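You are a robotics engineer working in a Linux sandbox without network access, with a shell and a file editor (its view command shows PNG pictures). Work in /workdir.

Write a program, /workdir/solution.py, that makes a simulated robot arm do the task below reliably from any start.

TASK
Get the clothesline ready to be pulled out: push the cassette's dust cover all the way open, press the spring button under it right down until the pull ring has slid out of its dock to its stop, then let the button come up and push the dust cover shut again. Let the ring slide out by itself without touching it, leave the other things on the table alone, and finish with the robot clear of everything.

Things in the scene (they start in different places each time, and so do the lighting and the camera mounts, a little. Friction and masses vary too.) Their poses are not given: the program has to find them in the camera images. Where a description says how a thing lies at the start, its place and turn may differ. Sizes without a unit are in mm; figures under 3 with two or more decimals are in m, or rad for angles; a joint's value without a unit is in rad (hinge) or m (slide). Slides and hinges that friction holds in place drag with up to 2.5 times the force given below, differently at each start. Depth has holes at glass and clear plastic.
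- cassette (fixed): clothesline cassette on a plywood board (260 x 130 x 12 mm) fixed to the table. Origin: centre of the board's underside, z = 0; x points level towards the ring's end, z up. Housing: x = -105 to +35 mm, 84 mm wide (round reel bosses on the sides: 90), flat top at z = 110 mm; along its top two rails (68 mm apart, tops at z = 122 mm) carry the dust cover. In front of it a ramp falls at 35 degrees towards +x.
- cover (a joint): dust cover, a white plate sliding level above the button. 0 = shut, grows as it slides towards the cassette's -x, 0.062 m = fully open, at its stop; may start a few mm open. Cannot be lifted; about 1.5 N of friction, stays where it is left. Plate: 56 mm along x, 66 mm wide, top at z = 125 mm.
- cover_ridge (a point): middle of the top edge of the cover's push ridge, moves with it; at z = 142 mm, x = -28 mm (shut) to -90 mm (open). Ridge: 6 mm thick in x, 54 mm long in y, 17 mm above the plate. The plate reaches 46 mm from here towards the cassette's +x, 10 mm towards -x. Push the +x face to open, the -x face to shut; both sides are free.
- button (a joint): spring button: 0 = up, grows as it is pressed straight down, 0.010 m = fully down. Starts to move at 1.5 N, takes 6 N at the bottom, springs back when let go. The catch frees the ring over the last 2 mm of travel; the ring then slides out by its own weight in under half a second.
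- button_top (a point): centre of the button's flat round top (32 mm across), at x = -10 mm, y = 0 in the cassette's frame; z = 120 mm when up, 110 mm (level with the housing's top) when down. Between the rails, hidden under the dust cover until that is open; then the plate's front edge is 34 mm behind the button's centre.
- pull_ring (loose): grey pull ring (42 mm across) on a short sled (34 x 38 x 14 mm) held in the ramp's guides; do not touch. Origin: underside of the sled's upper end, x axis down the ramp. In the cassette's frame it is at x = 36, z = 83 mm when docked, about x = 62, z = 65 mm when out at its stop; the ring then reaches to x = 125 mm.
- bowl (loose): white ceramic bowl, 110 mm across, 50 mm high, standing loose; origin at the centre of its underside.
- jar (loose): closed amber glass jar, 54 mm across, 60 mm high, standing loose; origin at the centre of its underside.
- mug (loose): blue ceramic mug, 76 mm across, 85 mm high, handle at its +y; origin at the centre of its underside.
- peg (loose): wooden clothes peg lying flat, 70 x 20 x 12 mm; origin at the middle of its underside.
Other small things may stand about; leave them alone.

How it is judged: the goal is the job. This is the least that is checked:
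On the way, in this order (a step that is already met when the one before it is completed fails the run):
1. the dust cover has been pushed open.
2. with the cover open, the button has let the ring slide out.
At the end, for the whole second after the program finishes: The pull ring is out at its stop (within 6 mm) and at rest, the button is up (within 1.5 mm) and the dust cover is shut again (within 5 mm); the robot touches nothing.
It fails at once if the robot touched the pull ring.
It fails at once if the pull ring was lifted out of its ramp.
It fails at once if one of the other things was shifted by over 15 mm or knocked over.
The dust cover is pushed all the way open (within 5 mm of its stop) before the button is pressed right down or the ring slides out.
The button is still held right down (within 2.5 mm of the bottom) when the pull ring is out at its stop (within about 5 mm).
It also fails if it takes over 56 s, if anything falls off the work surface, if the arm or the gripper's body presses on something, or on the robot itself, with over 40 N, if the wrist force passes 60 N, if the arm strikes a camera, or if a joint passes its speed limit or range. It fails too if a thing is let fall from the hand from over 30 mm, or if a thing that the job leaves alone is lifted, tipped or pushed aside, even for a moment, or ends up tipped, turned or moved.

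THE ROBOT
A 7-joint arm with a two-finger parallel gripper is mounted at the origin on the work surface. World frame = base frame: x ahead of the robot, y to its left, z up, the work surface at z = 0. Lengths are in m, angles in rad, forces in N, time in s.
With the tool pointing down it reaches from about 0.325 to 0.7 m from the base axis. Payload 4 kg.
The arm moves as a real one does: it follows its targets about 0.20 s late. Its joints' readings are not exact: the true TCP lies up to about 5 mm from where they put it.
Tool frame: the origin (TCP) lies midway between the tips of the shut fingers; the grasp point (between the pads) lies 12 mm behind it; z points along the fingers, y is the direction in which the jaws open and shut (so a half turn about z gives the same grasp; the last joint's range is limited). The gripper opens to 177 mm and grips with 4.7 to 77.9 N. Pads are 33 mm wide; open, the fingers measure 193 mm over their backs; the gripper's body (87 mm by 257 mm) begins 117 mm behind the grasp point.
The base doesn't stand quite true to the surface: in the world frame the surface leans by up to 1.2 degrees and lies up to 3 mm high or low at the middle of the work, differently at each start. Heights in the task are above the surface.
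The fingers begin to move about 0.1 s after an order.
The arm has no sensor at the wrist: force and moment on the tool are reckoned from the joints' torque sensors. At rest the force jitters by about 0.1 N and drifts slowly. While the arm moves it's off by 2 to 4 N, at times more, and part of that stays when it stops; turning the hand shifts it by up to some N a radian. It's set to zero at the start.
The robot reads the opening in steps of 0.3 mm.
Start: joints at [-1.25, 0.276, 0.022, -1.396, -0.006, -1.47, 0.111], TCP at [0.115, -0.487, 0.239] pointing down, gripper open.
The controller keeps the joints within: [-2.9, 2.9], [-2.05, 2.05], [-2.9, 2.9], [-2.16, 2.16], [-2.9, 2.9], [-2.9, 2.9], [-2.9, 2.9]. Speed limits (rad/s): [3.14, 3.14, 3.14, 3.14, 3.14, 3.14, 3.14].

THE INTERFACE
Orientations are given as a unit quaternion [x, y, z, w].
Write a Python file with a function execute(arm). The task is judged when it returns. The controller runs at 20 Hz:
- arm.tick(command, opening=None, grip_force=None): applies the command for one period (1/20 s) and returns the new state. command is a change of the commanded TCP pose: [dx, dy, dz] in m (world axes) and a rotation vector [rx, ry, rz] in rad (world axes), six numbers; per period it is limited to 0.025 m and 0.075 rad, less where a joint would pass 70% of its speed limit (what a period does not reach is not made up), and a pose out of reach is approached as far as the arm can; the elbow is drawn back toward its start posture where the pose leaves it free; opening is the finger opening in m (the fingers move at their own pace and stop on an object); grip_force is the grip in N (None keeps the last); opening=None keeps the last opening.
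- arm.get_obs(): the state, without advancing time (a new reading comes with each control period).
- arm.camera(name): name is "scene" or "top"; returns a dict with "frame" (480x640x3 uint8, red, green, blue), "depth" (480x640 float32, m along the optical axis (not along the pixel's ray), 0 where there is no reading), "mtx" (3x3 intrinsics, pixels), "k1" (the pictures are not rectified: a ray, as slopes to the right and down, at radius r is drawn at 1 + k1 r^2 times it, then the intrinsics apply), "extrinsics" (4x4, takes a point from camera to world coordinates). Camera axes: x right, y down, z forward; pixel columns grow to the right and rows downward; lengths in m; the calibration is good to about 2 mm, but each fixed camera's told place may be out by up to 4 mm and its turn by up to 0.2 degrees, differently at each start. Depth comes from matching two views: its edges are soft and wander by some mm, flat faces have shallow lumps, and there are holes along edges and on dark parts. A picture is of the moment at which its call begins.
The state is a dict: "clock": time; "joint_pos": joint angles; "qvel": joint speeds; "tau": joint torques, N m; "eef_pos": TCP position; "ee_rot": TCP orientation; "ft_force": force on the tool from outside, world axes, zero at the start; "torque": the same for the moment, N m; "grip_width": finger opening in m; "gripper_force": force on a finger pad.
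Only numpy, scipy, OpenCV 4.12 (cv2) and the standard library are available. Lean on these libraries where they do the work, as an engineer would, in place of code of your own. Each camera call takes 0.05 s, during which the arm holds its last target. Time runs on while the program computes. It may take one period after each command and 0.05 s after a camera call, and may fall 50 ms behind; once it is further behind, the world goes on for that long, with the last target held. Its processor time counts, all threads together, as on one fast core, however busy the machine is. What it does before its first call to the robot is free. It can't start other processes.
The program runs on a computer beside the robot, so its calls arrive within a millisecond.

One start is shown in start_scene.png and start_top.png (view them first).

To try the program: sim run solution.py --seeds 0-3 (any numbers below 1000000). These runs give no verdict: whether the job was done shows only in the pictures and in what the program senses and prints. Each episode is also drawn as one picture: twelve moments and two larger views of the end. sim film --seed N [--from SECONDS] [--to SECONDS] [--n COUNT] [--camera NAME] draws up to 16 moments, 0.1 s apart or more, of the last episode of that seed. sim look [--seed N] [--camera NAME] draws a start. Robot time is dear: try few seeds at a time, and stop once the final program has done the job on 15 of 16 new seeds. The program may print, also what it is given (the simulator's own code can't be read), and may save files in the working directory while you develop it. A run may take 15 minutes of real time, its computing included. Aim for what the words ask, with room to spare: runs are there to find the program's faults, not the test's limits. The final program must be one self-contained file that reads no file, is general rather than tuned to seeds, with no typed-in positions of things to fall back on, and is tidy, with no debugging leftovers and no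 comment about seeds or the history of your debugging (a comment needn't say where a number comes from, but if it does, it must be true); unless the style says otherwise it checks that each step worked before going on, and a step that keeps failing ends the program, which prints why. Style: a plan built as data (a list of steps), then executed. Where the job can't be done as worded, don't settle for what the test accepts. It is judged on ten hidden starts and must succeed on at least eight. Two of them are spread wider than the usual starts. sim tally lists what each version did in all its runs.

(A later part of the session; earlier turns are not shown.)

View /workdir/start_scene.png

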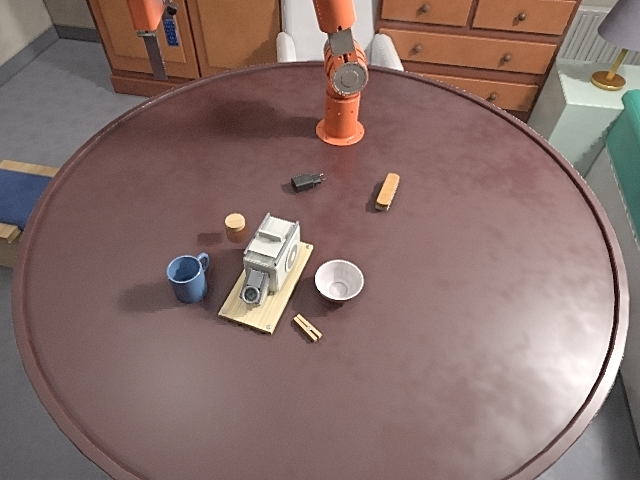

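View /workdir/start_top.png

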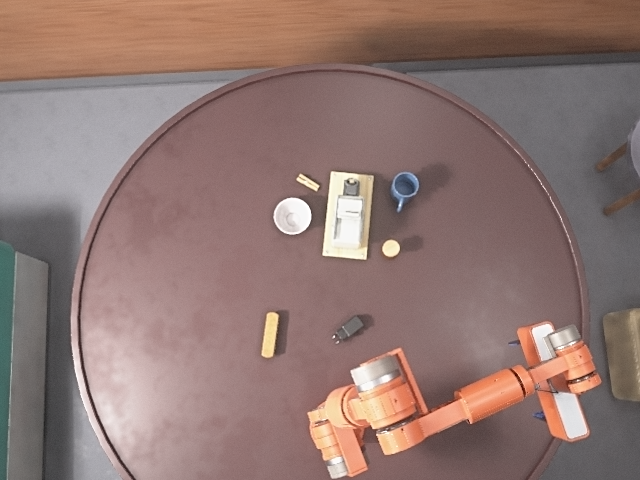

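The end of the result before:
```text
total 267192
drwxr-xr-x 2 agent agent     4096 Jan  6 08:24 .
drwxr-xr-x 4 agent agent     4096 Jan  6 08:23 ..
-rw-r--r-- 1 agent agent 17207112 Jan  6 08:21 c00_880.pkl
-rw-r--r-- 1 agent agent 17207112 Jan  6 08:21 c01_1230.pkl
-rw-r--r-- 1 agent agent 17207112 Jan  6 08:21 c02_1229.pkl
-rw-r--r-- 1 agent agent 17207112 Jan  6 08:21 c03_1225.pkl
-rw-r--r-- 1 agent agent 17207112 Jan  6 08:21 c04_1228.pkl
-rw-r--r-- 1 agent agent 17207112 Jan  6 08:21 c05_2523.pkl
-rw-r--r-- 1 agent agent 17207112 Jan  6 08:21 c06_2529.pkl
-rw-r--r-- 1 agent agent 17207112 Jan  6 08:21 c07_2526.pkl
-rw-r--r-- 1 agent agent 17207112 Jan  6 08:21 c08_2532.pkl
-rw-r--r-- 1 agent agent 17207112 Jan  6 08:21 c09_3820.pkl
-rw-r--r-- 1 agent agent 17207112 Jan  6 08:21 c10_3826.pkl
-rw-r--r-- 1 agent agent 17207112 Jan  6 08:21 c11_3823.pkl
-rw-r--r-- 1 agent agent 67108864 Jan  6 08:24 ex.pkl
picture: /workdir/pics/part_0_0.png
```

```bash
cd /workdir; cat > rec.py <<'E'
import pickle,numpy as np,cv2
np.set_printoptions(precision=1,suppress=True,linewidth=150,floatmode='fixed')
u=pickle._Unpickler(open('data/ex.pkl','rb'))
try:u.load()
except Exception as e:print(e)
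L=[v for v in u.memo.values() if isinstance(v,list) and len(v)>200][0]
for i,l in enumerate(L):
  if i>65 and (i%2==0): print(l[0],'%.2f'%l[1],*l[2:5],'%.4f'%l[6])
C=[v for v in u.memo.values() if isinstance(v,dict) and 'frame' in v and 'extrinsics' in v]
print(len(C));pickle.dump(C,open('data/exC.pkl','wb'))
S=[c for c in C if c['mtx'][0,0]<500]
ims=[cv2.resize(S[i]['frame'][170:340,200:350,::-1],None,fx=4.5,fy=4.5,interpolation=cv2.INTER_CUBIC) for i in(4,7,10,13) if i<len(S)]
cv2.imwrite('z.png',np.vstack([np.hstack(ims[:2]),np.hstack(ims[2:])]))
E
python3 rec.py
```

View /workdir/z.png

```text

mv 3.75 [  7.9  -3.6 220.1] [  6.2 -20.3 223.0] [-2.6 -2.6 -1.6] 0.0005
mv 3.85 [  8.0  -0.4 220.0] [  5.6 -11.0 222.9] [-2.2 -3.2  0.3] 0.0005
wait 3.95 [  8.0   0.0 220.0] [  6.1  -5.8 222.5] [-2.8 -2.9 -0.4] 0.0005
wait 4.05 [  8.0   0.0 220.0] [  7.5  -4.2 222.2] [-3.4 -2.0 -0.7] 0.0005
wait 4.15 [  8.0   0.0 220.0] [  9.0  -4.4 222.1] [-2.5 -1.8 -0.3] 0.0005
wait 4.25 [  8.0   0.0 220.0] [  9.1  -4.2 222.0] [-2.1 -1.5 -0.2] 0.0005
wait 4.35 [  8.0   0.0 220.0] [  9.1  -4.1 221.9] [-2.2 -2.1 -1.2] 0.0005
mv 4.45 [  8.0   0.0 219.6] [  9.0  -4.1 221.8] [-2.2 -2.1 -1.3] 0.0005
mv 4.55 [  8.0   0.0 216.8] [  8.8  -4.2 221.6] [-2.1 -2.1 -0.5] 0.0005
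mv 4.65 [  8.0   0.0 211.6] [  8.5  -4.6 221.0] [-2.6 -2.9 -0.6] 0.0005
mv 4.75 [  8.0   0.0 204.6] [  9.2  -3.9 218.6] [-1.6 -2.5 -0.2] 0.0005
mv 4.85 [  8.0   0.0 196.3] [  9.0  -3.8 212.6] [-1.6 -2.5  0.0] 0.0005
mv 4.95 [  8.0   0.0 187.2] [  8.9  -3.8 205.2] [-1.9 -2.2 -0.4] 0.0005
mv 5.05 [  8.0  -0.0 177.8] [  8.8  -3.8 196.8] [-1.7 -1.8  0.2] 0.0005
mv 5.15 [  8.0  -0.0 168.7] [  8.8  -3.8 187.7] [-2.6 -3.3  0.7] 0.0005
mv 5.25 [  8.0   0.0 160.4] [  8.7  -3.8 178.6] [-1.4 -3.2 -0.2] 0.0005
mv 5.35 [  8.0  -0.0 153.4] [  8.7  -3.8 169.8] [-2.2 -2.2  1.0] 0.0005
mv 5.45 [  8.0   0.0 148.2] [  8.7  -3.8 161.9] [-2.2 -2.2  0.4] 0.0005
mv 5.55 [  8.0  -0.0 145.4] [  8.7  -3.8 155.4] [-2.7 -1.4  0.4] 0.0005
wait 5.65 [  8.0  -0.0 145.0] [  8.7  -3.9 150.7] [-2.2 -2.6 -0.1] 0.0005
wait 5.75 [  8.0  -0.0 145.0] [  8.7  -3.9 148.3] [-1.6 -1.6  0.5] 0.0005
wait 5.85 [  8.0  -0.0 145.0] [  8.7  -3.8 147.4] [-2.6 -1.4 -0.2] 0.0005
wait 5.95 [  8.0  -0.0 145.0] [  8.7  -3.9 147.0] [-1.7 -1.7 -0.2] 0.0005
wait 6.05 [  8.0  -0.0 145.0] [  8.6  -4.1 146.6] [-2.4 -1.7 -0.1] 0.0005
touch 6.45 [  8.0  -0.0 144.4] [  8.0  -4.6 145.8] [-1.9 -1.2 -0.2] 0.0005
touch 6.55 [  8.0  -0.0 143.2] [  8.1  -4.6 145.7] [-2.0 -1.6 -0.1] 0.0005
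touch 6.65 [  8.0  -0.0 142.0] [  8.4  -4.2 145.3] [-2.3 -1.6  0.0] 0.0005
touch 6.75 [  8.0  -0.0 140.8] [  8.9  -3.7 144.9] [-2.9 -1.7 -0.1] 0.0005
touch 6.85 [  8.0  -0.0 139.6] [  9.3  -3.2 144.3] [-3.0 -2.1 -0.8] 0.0005
touch 6.95 [  8.0  -0.0 138.4] [  9.8  -2.7 143.7] [-2.8 -2.5  0.7] 0.0005
touch 7.05 [  8.0  -0.0 137.2] [  9.4  -3.0 142.1] [-2.2 -2.8 -0.1] 0.0005
touch 7.15 [  8.0  -0.0 136.0] [  9.1  -3.4 140.5] [-2.5 -2.3  0.9] 0.0005
touch 7.25 [  8.0  -0.0 134.8] [  9.0  -3.6 139.1] [-1.6 -1.5 -1.0] 0.0005
touch 7.35 [  8.0  -0.0 133.6] [  8.9  -3.7 137.8] [-1.4 -2.3 -0.1] 0.0005
touch 7.45 [  8.0  -0.0 132.4] [  8.8  -3.8 136.5] [-0.7 -2.2 -0.8] 0.0005
touch 7.55 [  8.0  -0.0 131.2] [  8.8  -3.8 135.3] [-2.0 -0.9  0.1] 0.0005
touch 7.65 [  8.0  -0.0 130.0] [  8.8  -3.8 134.0] [-1.7 -1.0 -0.1] 0.0005
touch 7.75 [  8.0  -0.0 128.8] [  8.7  -3.8 132.8] [-1.9 -1.0 -0.3] 0.0005
touch 7.85 [  8.0  -0.0 127.6] [  8.7  -3.8 131.6] [-1.7 -1.2  0.5] 0.0005
touch 7.95 [  8.0  -0.0 126.4] [  8.7  -3.9 130.4] [-2.0 -1.9  0.1] 0.0005
touch 8.05 [  8.0  -0.0 125.2] [  8.7  -3.9 129.2] [-2.0 -1.1  0.5] 0.0005
touch 8.15 [  8.0  -0.0 124.0] [  8.7  -3.9 128.0] [-2.1 -1.7  0.5] 0.0005
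touch 8.25 [  8.0  -0.0 122.8] [  8.7  -3.9 126.8] [-2.0 -3.0  0.9] 0.0005
touch 8.35 [  8.0  -0.0 121.6] [  8.7  -3.9 125.6] [-1.6 -2.9  1.0] 0.0005
touch 8.45 [  8.0  -0.0 120.4] [  8.7  -3.9 124.4] [-2.4 -2.2  0.9] 0.0005
touch 8.55 [  8.0  -0.0 119.2] [  8.7  -3.9 123.2] [-2.5 -1.6  0.4] 0.0005
touch 8.65 [  8.0  -0.0 118.0] [  8.7  -3.9 122.0] [-2.0 -2.4  0.5] 0.0005
touch 8.75 [  8.0  -0.0 116.8] [  8.7  -3.9 120.8] [-2.1 -1.6 -0.1] 0.0005
touch 8.85 [  8.0  -0.0 115.6] [  8.7  -3.9 119.6] [-2.4 -1.9  0.4] 0.0005
touch 8.95 [  8.0  -0.0 114.4] [  8.7  -3.9 118.4] [-2.2 -3.1  0.5] 0.0005
touch 9.05 [  8.0  -0.0 113.2] [  8.7  -3.9 117.2] [-2.1 -3.5 -0.2] 0.0005
touch 9.15 [  8.0  -0.0 112.0] [  8.7  -3.9 116.0] [-2.2 -2.2  0.3] 0.0005
touch 9.25 [  8.0  -0.0 110.8] [  8.7  -3.9 114.9] [-2.2 -2.4  4.5] 0.0005
wait 9.35 [  8.0  -0.0 110.2] [  8.7  -3.9 114.8] [-2.5 -1.8  7.3] 0.0005
wait 9.45 [  8.0  -0.0 110.2] [  8.7  -3.9 114.7] [-3.7 -2.7 10.5] 0.0005
wait 9.55 [  8.0  -0.0 110.2] [  8.8  -3.9 114.7] [-3.6 -2.8 11.3] 0.0005
wait 9.65 [  8.0  -0.0 110.2] [  8.7  -3.9 114.7] [-3.6 -3.1 11.5] 0.0005
wait 9.75 [  8.0  -0.0 110.2] [  8.8  -3.9 114.7] [-3.4 -3.2 11.2] 0.0005
mv 9.85 [  8.0  -0.0 110.5] [  8.8  -3.9 114.7] [-3.3 -2.9 12.3] 0.0005
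mv 9.95 [  8.0  -0.0 112.5] [  8.7  -3.9 114.7] [-2.9 -2.7 12.3] 0.0005
mv 10.05 [  8.0  -0.0 115.5] [  8.7  -3.9 114.7] [-2.6 -2.6 11.8] 0.0005
mv 10.15 [  8.0  -0.0 118.4] [  8.7  -3.9 114.8] [-1.5 -1.5  5.6] 0.0005
mv 10.25 [  8.0  -0.0 120.4] [  8.4  -4.0 115.5] [-1.5 -1.9 -0.3] 0.0005
wait 10.35 [  8.0  -0.0 120.7] [  8.4  -4.3 117.8] [-1.9 -2.6 -0.1] 0.0005
wait 10.45 [  8.0  -0.0 120.7] [  8.4  -4.1 119.4] [-2.7 -1.5 -1.1] 0.0005
wait 10.55 [  8.0  -0.0 120.7] [  8.5  -4.1 120.2] [-2.8 -2.0 -0.8] 0.0005
wait 10.65 [  8.0  -0.0 120.7] [  8.5  -4.0 120.6] [-2.0 -1.9 -0.6] 0.0005
wait 10.75 [  8.0  -0.0 120.7] [  8.6  -4.0 120.8] [-2.3 -2.0 -0.4] 0.0005
open 10.85 [  7.0  -0.0 120.7] [  8.6  -4.0 121.0] [-2.4 -1.9 -0.0] 0.0005
open 10.95 [  5.0   0.0 120.7] [  8.4  -3.9 121.1] [-2.1 -1.8 -1.2] 0.0005
open 11.05 [  3.0   0.0 120.7] [  7.8  -3.2 122.8] [-1.5 -2.1 -0.8] 0.0005
open 11.15 [  1.0   0.0 120.7] [  5.8  -3.4 123.2] [-1.8 -2.8 -1.2] 0.0005
open 11.25 [ -1.0   0.0 120.7] [  3.7  -3.6 122.9] [-1.9 -2.9 -0.9] 0.0005
open 11.35 [ -3.0   0.0 120.7] [  1.6  -3.7 122.8] [-2.7 -2.6 -1.0] 0.0005
open 11.45 [ -5.0   0.0 120.7] [ -0.4  -3.7 122.7] [-1.2 -2.0 -0.9] 0.0005
open 11.55 [ -7.0   0.0 120.7] [ -2.5  -3.8 122.6] [-1.8 -1.6 -0.6] 0.0005
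open 11.65 [ -9.0   0.0 120.7] [ -4.5  -3.8 122.5] [-1.4 -2.1  0.1] 0.0005
open 11.75 [-11.0   0.0 120.7] [ -6.5  -3.9 122.5] [-0.8 -2.2 -0.4] 0.0005
open 11.85 [-13.0   0.0 120.7] [ -8.5  -3.8 122.5] [-0.8 -2.0 -1.0] 0.0005
open 11.95 [-15.0   0.0 120.7] [-10.5  -3.9 122.5] [-0.5 -1.0 -0.6] 0.0005
open 12.05 [-17.0   0.0 120.7] [-12.5  -3.8 122.5] [-1.2 -2.4 -1.1] 0.0005
open 12.15 [-19.0   0.0 120.7] [-13.5  -3.8 122.5] [ 1.5 -0.5 -2.0] 0.0005
open 12.25 [-21.0   0.0 120.7] [-13.9  -4.1 122.6] [ 1.0  1.1 -1.7] 0.0005
open 12.35 [-23.0   0.0 120.7] [-16.2  -4.5 122.7] [ 0.9  0.1 -0.4] 0.0005
open 12.45 [-25.0   0.0 120.7] [-19.0  -4.5 122.7] [ 1.8 -0.1 -1.7] 0.0005
open 12.55 [-27.0   0.0 120.7] [-21.5  -4.5 122.7] [ 2.0 -0.1 -0.6] 0.0005
open 12.65 [-29.0   0.0 120.7] [-23.8  -4.5 122.7] [ 1.9 -0.7 -0.7] 0.0005
open 12.75 [-31.0   0.0 120.7] [-26.0  -4.4 122.7] [ 1.3 -1.1  0.3] 0.0005
open 12.85 [-33.0   0.0 120.7] [-28.0  -4.3 122.7] [ 2.0 -1.5  0.3] 0.0005
open 12.95 [-35.0   0.0 120.7] [-29.8  -4.4 122.7] [ 3.0 -1.9  0.1] 0.0005
open 13.05 [-37.0   0.0 120.7] [-31.7  -4.4 122.7] [ 2.8 -1.1  0.1] 0.0005
open 13.15 [-39.0   0.0 120.7] [-33.9  -4.4 122.6] [ 2.1 -1.5  0.1] 0.0005
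open 13.25 [-41.0   0.0 120.7] [-36.0  -4.4 122.6] [ 1.9 -3.1 -0.3] 0.0005
open 13.35 [-43.0   0.0 120.7] [-38.1  -4.5 122.6] [ 1.5 -3.3  1.3] 0.0005
open 13.45 [-45.0   0.0 120.7] [-40.0  -4.5 122.6] [ 0.4 -2.9  1.1] 0.0005
open 13.55 [-47.0   0.0 120.7] [-41.9  -4.5 122.6] [ 1.3 -2.2  0.7] 0.0005
open 13.65 [-49.0   0.0 120.7] [-43.9  -4.5 122.6] [ 2.8 -3.5  0.1] 0.0005
open 13.75 [-51.0   0.0 120.7] [-45.8  -4.6 122.6] [ 2.8 -1.5  0.7] 0.0005
open 13.85 [-53.0   0.0 120.7] [-47.8  -4.6 122.6] [ 1.4 -2.3  2.2] 0.0005
open 13.95 [-55.0   0.0 120.7] [-49.8  -4.6 122.6] [ 0.6 -3.5  1.6] 0.0005
open 14.05 [-57.0   0.0 120.7] [-51.8  -4.6 122.6] [ 1.3 -2.0  1.3] 0.0005
open 14.15 [-59.0   0.0 120.7] [-53.7  -4.6 122.6] [ 1.5 -2.2  1.2] 0.0005
open 14.25 [-61.0   0.0 120.7] [-55.7  -4.6 122.6] [ 1.7 -2.2  1.7] 0.0005
open 14.35 [-63.0   0.0 120.7] [-57.8  -4.6 122.6] [ 2.1 -2.3  1.2] 0.0005
open 14.45 [-65.0   0.0 120.7] [-60.0  -4.6 122.6] [ 2.3 -3.5  1.9] 0.0005
open 14.55 [-67.0   0.0 120.7] [-62.1  -4.6 122.5] [ 1.8 -4.5  1.9] 0.0005
open 14.65 [-69.0   0.0 120.7] [-64.1  -4.6 122.5] [ 2.2 -3.6  1.2] 0.0005
open 14.75 [-71.0   0.0 120.7] [-66.2  -4.5 122.5] [ 2.1 -4.3  1.5] 0.0005
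open 14.85 [-73.0   0.0 120.7] [-68.3  -4.4 122.4] [ 2.3 -4.3  1.8] 0.0005
open 14.95 [-75.0   0.0 120.7] [-70.5  -4.5 122.4] [ 1.8 -4.1  1.9] 0.0005
open 15.05 [-77.0   0.0 120.7] [-71.3  -4.4 122.4] [ 4.8 -5.2  1.1] 0.0005
open 15.15 [-79.0   0.0 120.7] [-71.4  -4.4 122.5] [ 8.3 -5.2 -0.9] 0.0005
wait 15.25 [-80.0   0.0 120.7] [-71.5  -4.5 122.6] [11.9 -3.8 -2.4] 0.0005
wait 15.35 [-80.0   0.0 120.7] [-71.6  -4.5 122.7] [14.3 -3.1 -4.2] 0.0005
wait 15.45 [-80.0   0.0 120.7] [-71.6  -4.5 122.7] [14.8 -2.9 -4.7] 0.0005
wait 15.55 [-80.0   0.0 120.7] [-71.6  -4.5 122.7] [15.0 -3.0 -4.9] 0.0005
wait 15.65 [-80.0   0.0 120.7] [-71.6  -4.5 122.7] [15.2 -2.5 -5.0] 0.0005
mv 15.75 [-79.7   0.0 120.7] [-71.6  -4.5 122.7] [15.1 -2.2 -5.1] 0.0005
mv 15.85 [-77.0   0.0 120.7] [-71.6  -4.5 122.7] [14.5 -2.1 -5.1] 0.0005
mv 15.95 [-72.3   0.0 120.7] [-71.6  -4.5 122.7] [14.2 -1.7 -5.4] 0.0005
mv 16.05 [-65.8   0.0 120.7] [-71.4  -4.5 122.8] [ 7.2 -2.7 -6.2] 0.0005
mv 16.15 [-58.2   0.0 120.7] [-71.2  -4.5 122.7] [ 0.1 -3.8 -2.3] 0.0005
mv 16.25 [-49.8   0.0 120.7] [-70.7  -1.4 122.6] [-4.3 -1.3  0.4] 0.0005
mv 16.35 [-41.2   0.0 120.7] [-64.0   3.0 122.6] [-3.1 -2.5 -0.3] 0.0005
mv 16.45 [-32.9   0.0 120.7] [-52.8   0.4 122.5] [-1.8 -1.3 -0.4] 0.0005
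mv 16.55 [-25.2   0.0 120.7] [-42.1  -1.6 122.4] [-3.1 -1.4 -0.2] 0.0005
mv 16.65 [-18.8   0.0 120.7] [-32.9  -2.7 122.3] [-2.7 -1.6 -0.7] 0.0005
mv 16.75 [-14.0   0.0 120.7] [-24.9  -3.3 122.3] [-2.9 -2.2 -0.7] 0.0005
mv 16.85 [-11.4   0.0 120.7] [-18.5  -3.7 122.3] [-3.0 -2.0  0.6] 0.0005
wait 16.95 [-11.1   0.0 120.7] [-14.1  -3.8 122.3] [-1.8 -3.1 -1.4] 0.0005
wait 17.05 [-11.1   0.0 120.7] [-11.8  -3.9 122.3] [-2.8 -1.6  0.8] 0.0005
wait 17.15 [-11.1   0.0 120.7] [-11.0  -3.8 122.4] [-3.0 -2.0  0.3] 0.0005
wait 17.25 [-11.1   0.0 120.7] [-10.7  -3.7 122.4] [-3.0 -2.3 -0.2] 0.0005
wait 17.35 [-11.1   0.0 120.7] [-10.6  -3.7 122.5] [-2.6 -2.3 -0.3] 0.0005
press 17.75 [-11.1   0.0 120.1] [-10.4  -3.8 122.4] [-2.7 -3.1 -1.1] 0.0005
press 17.85 [-11.1  -0.0 118.9] [-10.4  -3.9 122.4] [-2.9 -2.8 -1.2] 0.0005
press 17.95 [-11.1  -0.0 117.7] [-10.4  -3.9 122.1] [-2.4 -2.4 -0.7] 0.0005
press 18.05 [-11.1  -0.0 116.5] [-10.0  -3.4 121.8] [-2.2 -1.4  0.4] 0.0005
press 18.15 [-11.1  -0.0 115.3] [ -9.8  -3.0 120.4] [-2.2 -1.7 -0.4] 0.0005
press 18.25 [-11.1  -0.0 114.1] [-10.1  -3.3 118.8] [-2.3 -3.0 -0.4] 0.0005
press 18.35 [-11.1  -0.0 112.9] [-10.3  -3.5 117.3] [-1.2 -2.9 -0.4] 0.0005
press 18.45 [-11.1  -0.0 111.7] [-10.4  -3.5 115.9] [-1.5 -2.4  1.0] 0.0005
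press 18.55 [-11.1  -0.0 110.5] [-10.5  -3.6 114.6] [-2.0 -1.9  1.1] 0.0005
press 18.65 [-11.1  -0.0 109.3] [-10.5  -3.6 113.3] [-2.6 -2.0  0.2] 0.0005
press 18.75 [-11.1  -0.0 108.1] [-10.5  -3.6 112.1] [-2.5 -2.8 -0.4] 0.0005
press 18.85 [-11.1  -0.0 106.9] [-10.5  -3.6 110.9] [-1.6 -2.3 -0.0] 0.0005
press 18.95 [-11.1  -0.0 105.7] [-10.5  -3.6 109.7] [-0.7 -2.0  1.2] 0.0005
press 19.05 [-11.1  -0.0 104.5] [-10.5  -3.6 108.9] [-1.0 -1.3  1.9] 0.0005
press 19.15 [-11.1  -0.0 103.3] [-10.5  -3.6 107.7] [-2.6 -0.9  2.6] 0.0005
press 19.25 [-11.1  -0.0 102.1] [-10.5  -3.6 106.5] [-4.0 -0.2  3.3] 0.0005
press 19.35 [-11.1  -0.0 100.9] [-10.5  -3.7 105.1] [-3.9 -1.8  1.8] 0.0005
press 19.45 [-11.1  -0.0  99.7] [-10.4  -3.7 103.9] [-3.9 -0.3  3.4] 0.0005
press 19.55 [-11.1  -0.0  98.5] [-10.4  -3.7 102.8] [-4.3  0.7  4.5] 0.0005
press 19.65 [-11.1  -0.0  97.3] [-10.4  -3.7 101.7] [-4.9  0.6  6.4] 0.0005
press 19.75 [-11.1  -0.0  96.1] [-10.4  -3.8 100.6] [-4.6 -0.0  6.2] 0.0005
press 19.85 [-11.1  -0.0  94.9] [-10.4  -3.8  99.8] [-4.4 -0.5  9.0] 0.0005
press 19.95 [-11.1  -0.0  93.7] [-10.4  -3.8  99.8] [-5.6 -1.0 14.6] 0.0005
wait 20.05 [-11.1  -0.0  93.7] [-10.4  -3.8  99.7] [-7.1 -1.5 20.0] 0.0005
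wait 20.15 [-11.1  -0.0  93.7] [-10.4  -3.8  99.7] [-7.9 -1.8 22.7] 0.0005
wait 20.25 [-11.1  -0.0  93.7] [-10.4  -3.8  99.7] [-8.1 -2.1 23.7] 0.0005
wait 20.35 [-11.1  -0.0  93.7] [-10.4  -3.8  99.7] [-8.2 -2.2 24.2] 0.0005
wait 20.45 [-11.1  -0.0  93.7] [-10.4  -3.8  99.7] [-8.1 -2.2 24.3] 0.0005
wait 20.55 [-11.1  -0.0  93.7] [-10.4  -3.8  99.7] [-8.1 -2.2 24.4] 0.0005
wait 20.65 [-11.1  -0.0  93.7] [-10.4  -3.8  99.7] [-8.1 -2.1 24.4] 0.0005
wait 20.75 [-11.1  -0.0  93.7] [-10.4  -3.8  99.7] [-8.1 -2.1 24.5] 0.0005
wait 20.85 [-11.1  -0.0  93.7] [-10.4  -3.8  99.7] [-8.1 -2.1 24.6] 0.0005
wait 20.95 [-11.1  -0.0  93.7] [-10.4  -3.8  99.7] [-8.2 -2.1 24.5] 0.0005
mv 21.35 [-11.1  -0.0  95.3] [-10.4  -3.8  99.7] [-8.2 -2.1 24.6] 0.0005
mv 21.45 [-11.1  -0.0  99.5] [-10.4  -3.8  99.7] [-8.2 -2.0 24.6] 0.0005
mv 21.55 [-11.1  -0.0 105.8] [-10.4  -3.8  99.8] [-5.9  0.1 16.9] 0.0005
mv 21.65 [-11.1  -0.0 113.4] [-10.4  -3.8 100.3] [-4.1  1.0  4.2] 0.0005
mv 21.75 [-11.1  -0.0 121.7] [-10.4  -3.9 104.4] [-2.7  2.7  2.1] 0.0005
mv 21.85 [-11.1  -0.0 130.0] [-10.8  -5.6 111.5] [-1.4 -1.7 -0.7] 0.0005
mv 21.95 [-11.1  -0.0 137.6] [-11.2  -6.5 120.5] [-2.8 -2.3 -2.3] 0.0005
mv 22.05 [-11.1  -0.0 143.9] [-10.6  -5.3 130.0] [-2.7 -2.3 -0.1] 0.0005
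mv 22.15 [-11.1   0.0 148.1] [-10.4  -4.7 138.3] [-2.1 -1.6 -0.7] 0.0005
mv 22.25 [-11.1   0.0 149.7] [-10.3  -4.3 144.6] [-2.8 -2.7 -1.0] 0.0005
wait 22.35 [-11.1   0.0 149.7] [-10.3  -4.1 148.5] [-2.2 -1.8 -0.4] 0.0005
wait 22.45 [-11.1   0.0 149.7] [-10.3  -4.1 150.2] [-2.2 -1.4 -0.6] 0.0005
wait 22.55 [-11.1   0.0 149.7] [-10.4  -4.0 150.9] [-1.9 -1.8 -1.3] 0.0005
wait 22.65 [-11.1   0.0 149.7] [-10.4  -4.0 151.1] [-1.7 -2.0 -1.4] 0.0005
wait 22.75 [-11.1   0.0 149.7] [-10.4  -4.0 151.2] [-1.6 -1.8 -1.8] 0.0005
mv 22.85 [-13.2  -0.0 149.7] [-10.4  -3.9 151.3] [-2.0 -1.6 -1.5] 0.0005
mv 22.95 [-19.0   0.0 149.7] [-10.4  -3.9 152.2] [-1.6 -1.9 -1.1] 0.0005
mv 23.05 [-27.9   0.0 149.7] [-11.9  -4.2 153.0] [-1.3 -3.0 -0.2] 0.0005
mv 23.15 [-38.9   0.0 149.7] [-17.7  -5.2 152.5] [-1.3 -1.9 -1.6] 0.0005
mv 23.25 [-51.5  -0.0 149.7] [-28.0  -4.3 152.1] [-0.9 -2.6 -0.6] 0.0005
mv 23.35 [-64.8   0.0 149.7] [-39.7  -3.9 152.0] [-1.5 -2.1 -0.4] 0.0005
mv 23.45 [-78.1   0.0 149.7] [-52.8  -3.4 151.9] [-2.2 -2.0 -0.3] 0.0005
mv 23.55 [-90.7  -0.0 149.7] [-66.8  -2.4 152.0] [-0.9 -2.0 -0.1] 0.0005
mv 23.65 [-101.8   -0.0  149.7] [-80.2  -2.0 152.0] [-1.8 -2.8  0.6] 0.0005
mv 23.75 [-110.6   -0.0  149.7] [-91.6  -2.7 151.9] [-2.5 -2.1 -0.7] 0.0005
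mv 23.85 [-116.5    0.0  149.7] [-101.7   -3.1  151.8] [-1.3 -1.7 -0.6] 0.0005
mv 23.95 [-118.6    0.0  149.7] [-109.7   -3.7  151.7] [-2.1 -2.2 -1.1] 0.0005
wait 24.05 [-118.6    0.0  149.7] [-115.0   -4.7  151.6] [-1.3 -1.5 -1.8] 0.0005
wait 24.15 [-118.6    0.0  149.7] [-116.9   -4.6  151.5] [-1.3 -1.3 -0.2] 0.0005
wait 24.25 [-118.6    0.0  149.7] [-117.4   -4.4  151.4] [-0.6 -1.3  0.1] 0.0005
wait 24.35 [-118.6    0.0  149.7] [-117.6   -4.3  151.4] [-0.1 -1.8  0.1] 0.0005
wait 24.45 [-118.6    0.0  149.7] [-117.7   -4.2  151.4] [-0.4 -2.5  0.2] 0.0005
mv 24.55 [-118.6    0.0  148.9] [-117.8   -4.1  151.4] [-1.2 -2.1  0.2] 0.0005
mv 24.65 [-118.6    0.0  146.7] [-117.7   -3.9  151.3] [-1.6 -2.3  0.7] 0.0005
mv 24.75 [-118.6    0.0  143.4] [-117.8   -3.8  150.4] [-2.8 -2.9 -0.1] 0.0005
mv 24.85 [-118.6    0.0  139.5] [-117.7   -3.7  148.9] [-1.6 -2.5  0.1] 0.0005
mv 24.95 [-118.6    0.0  135.2] [-117.7   -3.6  146.5] [-2.1 -2.3  0.4] 0.0005
mv 25.05 [-118.6    0.0  130.9] [-117.7   -3.6  142.2] [-2.5 -2.4  0.4] 0.0005
mv 25.15 [-118.6    0.0  127.0] [-117.8   -3.7  137.4] [-2.4 -1.6 -0.2] 0.0005
mv 25.25 [-118.6    0.0  123.7] [-117.9   -3.8  132.8] [-1.3 -2.6  0.7] 0.0005
mv 25.35 [-118.6    0.0  121.5] [-117.9   -3.9  128.9] [-2.5 -1.6 -0.4] 0.0005
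mv 25.45 [-118.6    0.0  120.7] [-117.9   -3.9  125.8] [-2.2 -1.7  0.0] 0.0005
wait 25.55 [-118.6    0.0  120.7] [-117.9   -3.9  123.8] [-2.3 -2.8  1.0] 0.0005
wait 25.65 [-118.6    0.0  120.7] [-117.9   -3.9  123.0] [-1.9 -2.0  0.7] 0.0005
wait 25.75 [-118.6    0.0  120.7] [-117.8   -3.9  122.7] [-2.1 -2.2  1.5] 0.0005
wait 25.85 [-118.6    0.0  120.7] [-117.8   -3.8  122.5] [-2.1 -2.3  1.4] 0.0005
wait 25.95 [-118.6    0.0  120.7] [-117.9   -3.9  122.5] [-1.9 -2.3  1.6] 0.0005
shut 26.05 [-116.6    0.0  120.7] [-117.8   -3.9  122.4] [-2.1 -2.1  2.1] 0.0005
shut 26.15 [-114.6   -0.0  120.7] [-117.7   -4.2  121.7] [-1.6 -2.6  0.7] 0.0005
shut 26.25 [-112.6   -0.0  120.7] [-117.2   -4.3  120.9] [-2.2 -2.6 -0.2] 0.0005
shut 26.35 [-110.6   -0.0  120.7] [-114.7   -3.5  121.3] [-2.1 -2.3 -0.7] 0.0005
shut 26.45 [-108.6   -0.0  120.7] [-112.4   -3.6  121.8] [-2.2 -2.4 -0.3] 0.0005
shut 26.55 [-106.6   -0.0  120.7] [-110.1   -3.7  122.0] [-3.1 -2.3 -0.6] 0.0005
shut 26.65 [-104.6   -0.0  120.7] [-109.4   -3.8  122.0] [-6.3 -2.8  0.1] 0.0005
shut 26.75 [-102.6   -0.0  120.7] [-107.3   -3.7  122.0] [-4.8 -2.5  0.3] 0.0005
shut 26.85 [-100.6   -0.0  120.7] [-105.1   -3.7  122.1] [-5.9 -3.9  0.1] 0.0005
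shut 26.95 [-98.6  -0.0 120.7] [-102.9   -3.6  122.1] [-6.7 -2.5 -0.3] 0.0005
shut 27.05 [-96.6  -0.0 120.7] [-100.7   -3.6  122.1] [-5.8 -1.9 -0.9] 0.0005
shut 27.15 [-94.6  -0.0 120.7] [-98.4  -3.6 122.1] [-5.4 -1.6 -1.0] 0.0005
shut 27.25 [-92.6  -0.0 120.7] [-96.1  -3.6 122.1] [-6.1 -0.7 -1.8] 0.0005
shut 27.35 [-90.6  -0.0 120.7] [-94.0  -3.6 122.1] [-6.0 -0.9 -2.5] 0.0005
shut 27.45 [-88.6  -0.0 120.7] [-91.8  -3.6 122.1] [-6.0  0.1 -2.0] 0.0005
shut 27.55 [-86.6  -0.0 120.7] [-89.7  -3.6 122.2] [-6.7  0.2 -2.9] 0.0005
shut 27.65 [-84.6  -0.0 120.7] [-87.5  -3.8 122.4] [-6.6 -0.3 -3.4] 0.0005
shut 27.75 [-82.6  -0.0 120.7] [-85.6  -3.8 122.4] [-5.9 -0.5 -2.9] 0.0005
shut 27.85 [-80.6  -0.0 120.7] [-83.7  -3.8 122.4] [-7.0 -0.6 -2.4] 0.0005
shut 27.95 [-78.6  -0.0 120.7] [-81.7  -3.8 122.4] [-6.1 -0.9 -2.8] 0.0005
shut 28.05 [-76.6  -0.0 120.7] [-79.7  -3.8 122.4] [-6.3  0.4 -3.2] 0.0005
shut 28.15 [-74.6  -0.0 120.7] [-77.7  -3.8 122.4] [-6.3  0.5 -3.5] 0.0005
shut 28.25 [-72.6  -0.0 120.7] [-75.7  -3.8 122.4] [-6.2  0.3 -3.5] 0.0005
shut 28.35 [-70.6  -0.0 120.7] [-73.7  -3.8 122.4] [-5.4  1.1 -2.8] 0.0005
shut 28.45 [-68.6  -0.0 120.7] [-71.7  -3.8 122.4] [-6.2  1.0 -3.8] 0.0005
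shut 28.55 [-66.6  -0.0 120.7] [-69.7  -3.8 122.4] [-5.4 -0.2 -3.1] 0.0005
shut 28.65 [-64.6  -0.0 120.7] [-67.7  -3.8 122.4] [-5.8  2.2 -2.5] 0.0005
shut 28.75 [-62.6  -0.0 120.7] [-65.7  -3.8 122.4] [-6.6  1.1 -2.2] 0.0005
shut 28.85 [-60.6  -0.0 120.7] [-63.7  -3.8 122.5] [-7.1  0.7 -3.5] 0.0005
shut 28.95 [-58.6  -0.0 120.7] [-61.6  -3.7 122.5] [-5.6  0.2 -2.4] 0.0005
shut 29.05 [-56.6  -0.0 120.7] [-59.6  -3.7 122.4] [-5.9  0.4 -3.4] 0.0005
shut 29.15 [-54.6  -0.0 120.7] [-57.6  -3.7 122.4] [-5.4 -0.3 -2.9] 0.0005
shut 29.25 [-52.6  -0.0 120.7] [-55.6  -3.7 122.4] [-5.4  0.3 -3.2] 0.0005
shut 29.35 [-50.6  -0.0 120.7] [-53.6  -3.7 122.4] [-6.2  0.4 -1.9] 0.0005
shut 29.45 [-48.6  -0.0 120.7] [-51.6  -3.7 122.4] [-5.7  0.5 -3.1] 0.0005
shut 29.55 [-46.6  -0.0 120.7] [-49.6  -3.7 122.4] [-7.5  0.3 -2.7] 0.0005
shut 29.65 [-44.6  -0.0 120.7] [-47.8  -3.7 122.4] [-7.5  1.5 -3.4] 0.0005
shut 29.75 [-42.6  -0.0 120.7] [-47.7  -3.7 122.4] [-10.7   1.2  -0.6] 0.0005
shut 29.85 [-40.6  -0.0 120.7] [-47.6  -3.8 122.4] [-14.8   0.4   2.2] 0.0005
wait 29.95 [-40.6  -0.0 120.7] [-47.6  -3.8 122.4] [-18.6  -0.8   4.7] 0.0005
wait 30.05 [-40.6  -0.0 120.7] [-47.5  -3.8 122.5] [-19.4  -1.4   5.7] 0.0005
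wait 30.15 [-40.6  -0.0 120.7] [-47.5  -3.8 122.5] [-19.9  -1.7   6.2] 0.0005
wait 30.25 [-40.6  -0.0 120.7] [-47.5  -3.8 122.5] [-20.0  -1.8   6.2] 0.0005
wait 30.35 [-40.6  -0.0 120.7] [-47.5  -3.8 122.5] [-19.8  -1.7   6.2] 0.0005
mv 30.45 [-41.4  -0.0 120.7] [-47.5  -3.8 122.5] [-19.7  -1.8   6.4] 0.0005
mv 30.55 [-43.4  -0.0 120.7] [-47.5  -3.8 122.5] [-19.4  -2.0   6.4] 0.0005
mv 30.65 [-45.8  -0.0 120.7] [-47.5  -3.8 122.5] [-19.7  -2.1   6.4] 0.0005
mv 30.75 [-47.7  -0.0 120.7] [-47.6  -3.8 122.4] [-16.3  -1.0   8.3] 0.0005
mv 30.85 [-48.6  -0.0 120.7] [-47.7  -3.7 122.3] [-11.5  -1.3   7.4] 0.0005
wait 30.95 [-48.6  -0.0 120.7] [-47.8  -3.7 122.3] [-9.7 -1.6  6.1] 0.0005
wait 31.05 [-48.6  -0.0 120.7] [-47.8  -3.7 122.3] [-8.6 -1.3  5.5] 0.0005
wait 31.15 [-48.6  -0.0 120.7] [-47.8  -3.7 122.3] [-8.3 -1.0  5.6] 0.0005
wait 31.25 [-48.6  -0.0 120.7] [-47.8  -3.7 122.3] [-8.2 -0.8  5.3] 0.0005
wait 31.35 [-48.6  -0.0 120.7] [-47.8  -3.7 122.3] [-8.2 -0.7  5.3] 0.0005
mv 31.45 [-48.6  -0.0 123.5] [-47.8  -3.7 122.3] [-8.1 -0.6  5.0] 0.0005
mv 31.55 [-48.6  -0.0 131.1] [-47.8  -3.7 122.4] [-7.6 -0.4  2.0] 0.0005
mv 31.65 [-48.6  -0.0 142.3] [-47.8  -4.9 124.0] [-4.7  0.0 -3.6] 0.0005
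mv 31.75 [-48.6  -0.0 155.9] [-47.1  -6.4 132.6] [-3.7 -2.3 -2.4] 0.0005
mv 31.85 [-48.6  -0.0 170.7] [-43.9  -5.2 146.3] [-1.1 -1.6 -1.2] 0.0005
mv 31.95 [-48.6  -0.0 185.5] [-44.4  -4.4 160.1] [-2.2 -2.8 -0.7] 0.0005
mv 32.05 [-48.6  -0.0 199.1] [-44.8  -3.9 174.4] [-2.6 -2.7 -0.9] 0.0005
mv 32.15 [-48.6  -0.0 210.3] [-44.7  -3.9 188.6] [-2.3 -2.7 -1.1] 0.0005
mv 32.25 [-48.6  -0.0 217.9] [-44.7  -3.9 201.4] [-1.4 -1.8 -0.7] 0.0005
mv 32.35 [-48.6  -0.0 220.7] [-45.3  -4.0 211.5] [-2.9 -2.0 -0.2] 0.0005
wait 32.45 [-48.6  -0.0 220.7] [-46.3  -3.9 217.9] [-2.1 -2.4 -1.7] 0.0005
wait 32.55 [-48.6  -0.0 220.7] [-47.0  -3.9 220.7] [-1.3 -2.1 -1.0] 0.0005
wait 32.65 [-48.6  -0.0 220.7] [-47.4  -4.0 221.6] [-0.7 -3.0 -0.1] 0.0005
wait 32.75 [-48.6  -0.0 220.7] [-47.6  -3.9 222.0] [-1.6 -2.3  0.4] 0.0005
wait 32.85 [-48.6  -0.0 220.7] [-47.7  -3.9 222.2] [-2.3 -3.0  0.2] 0.0005
31
```

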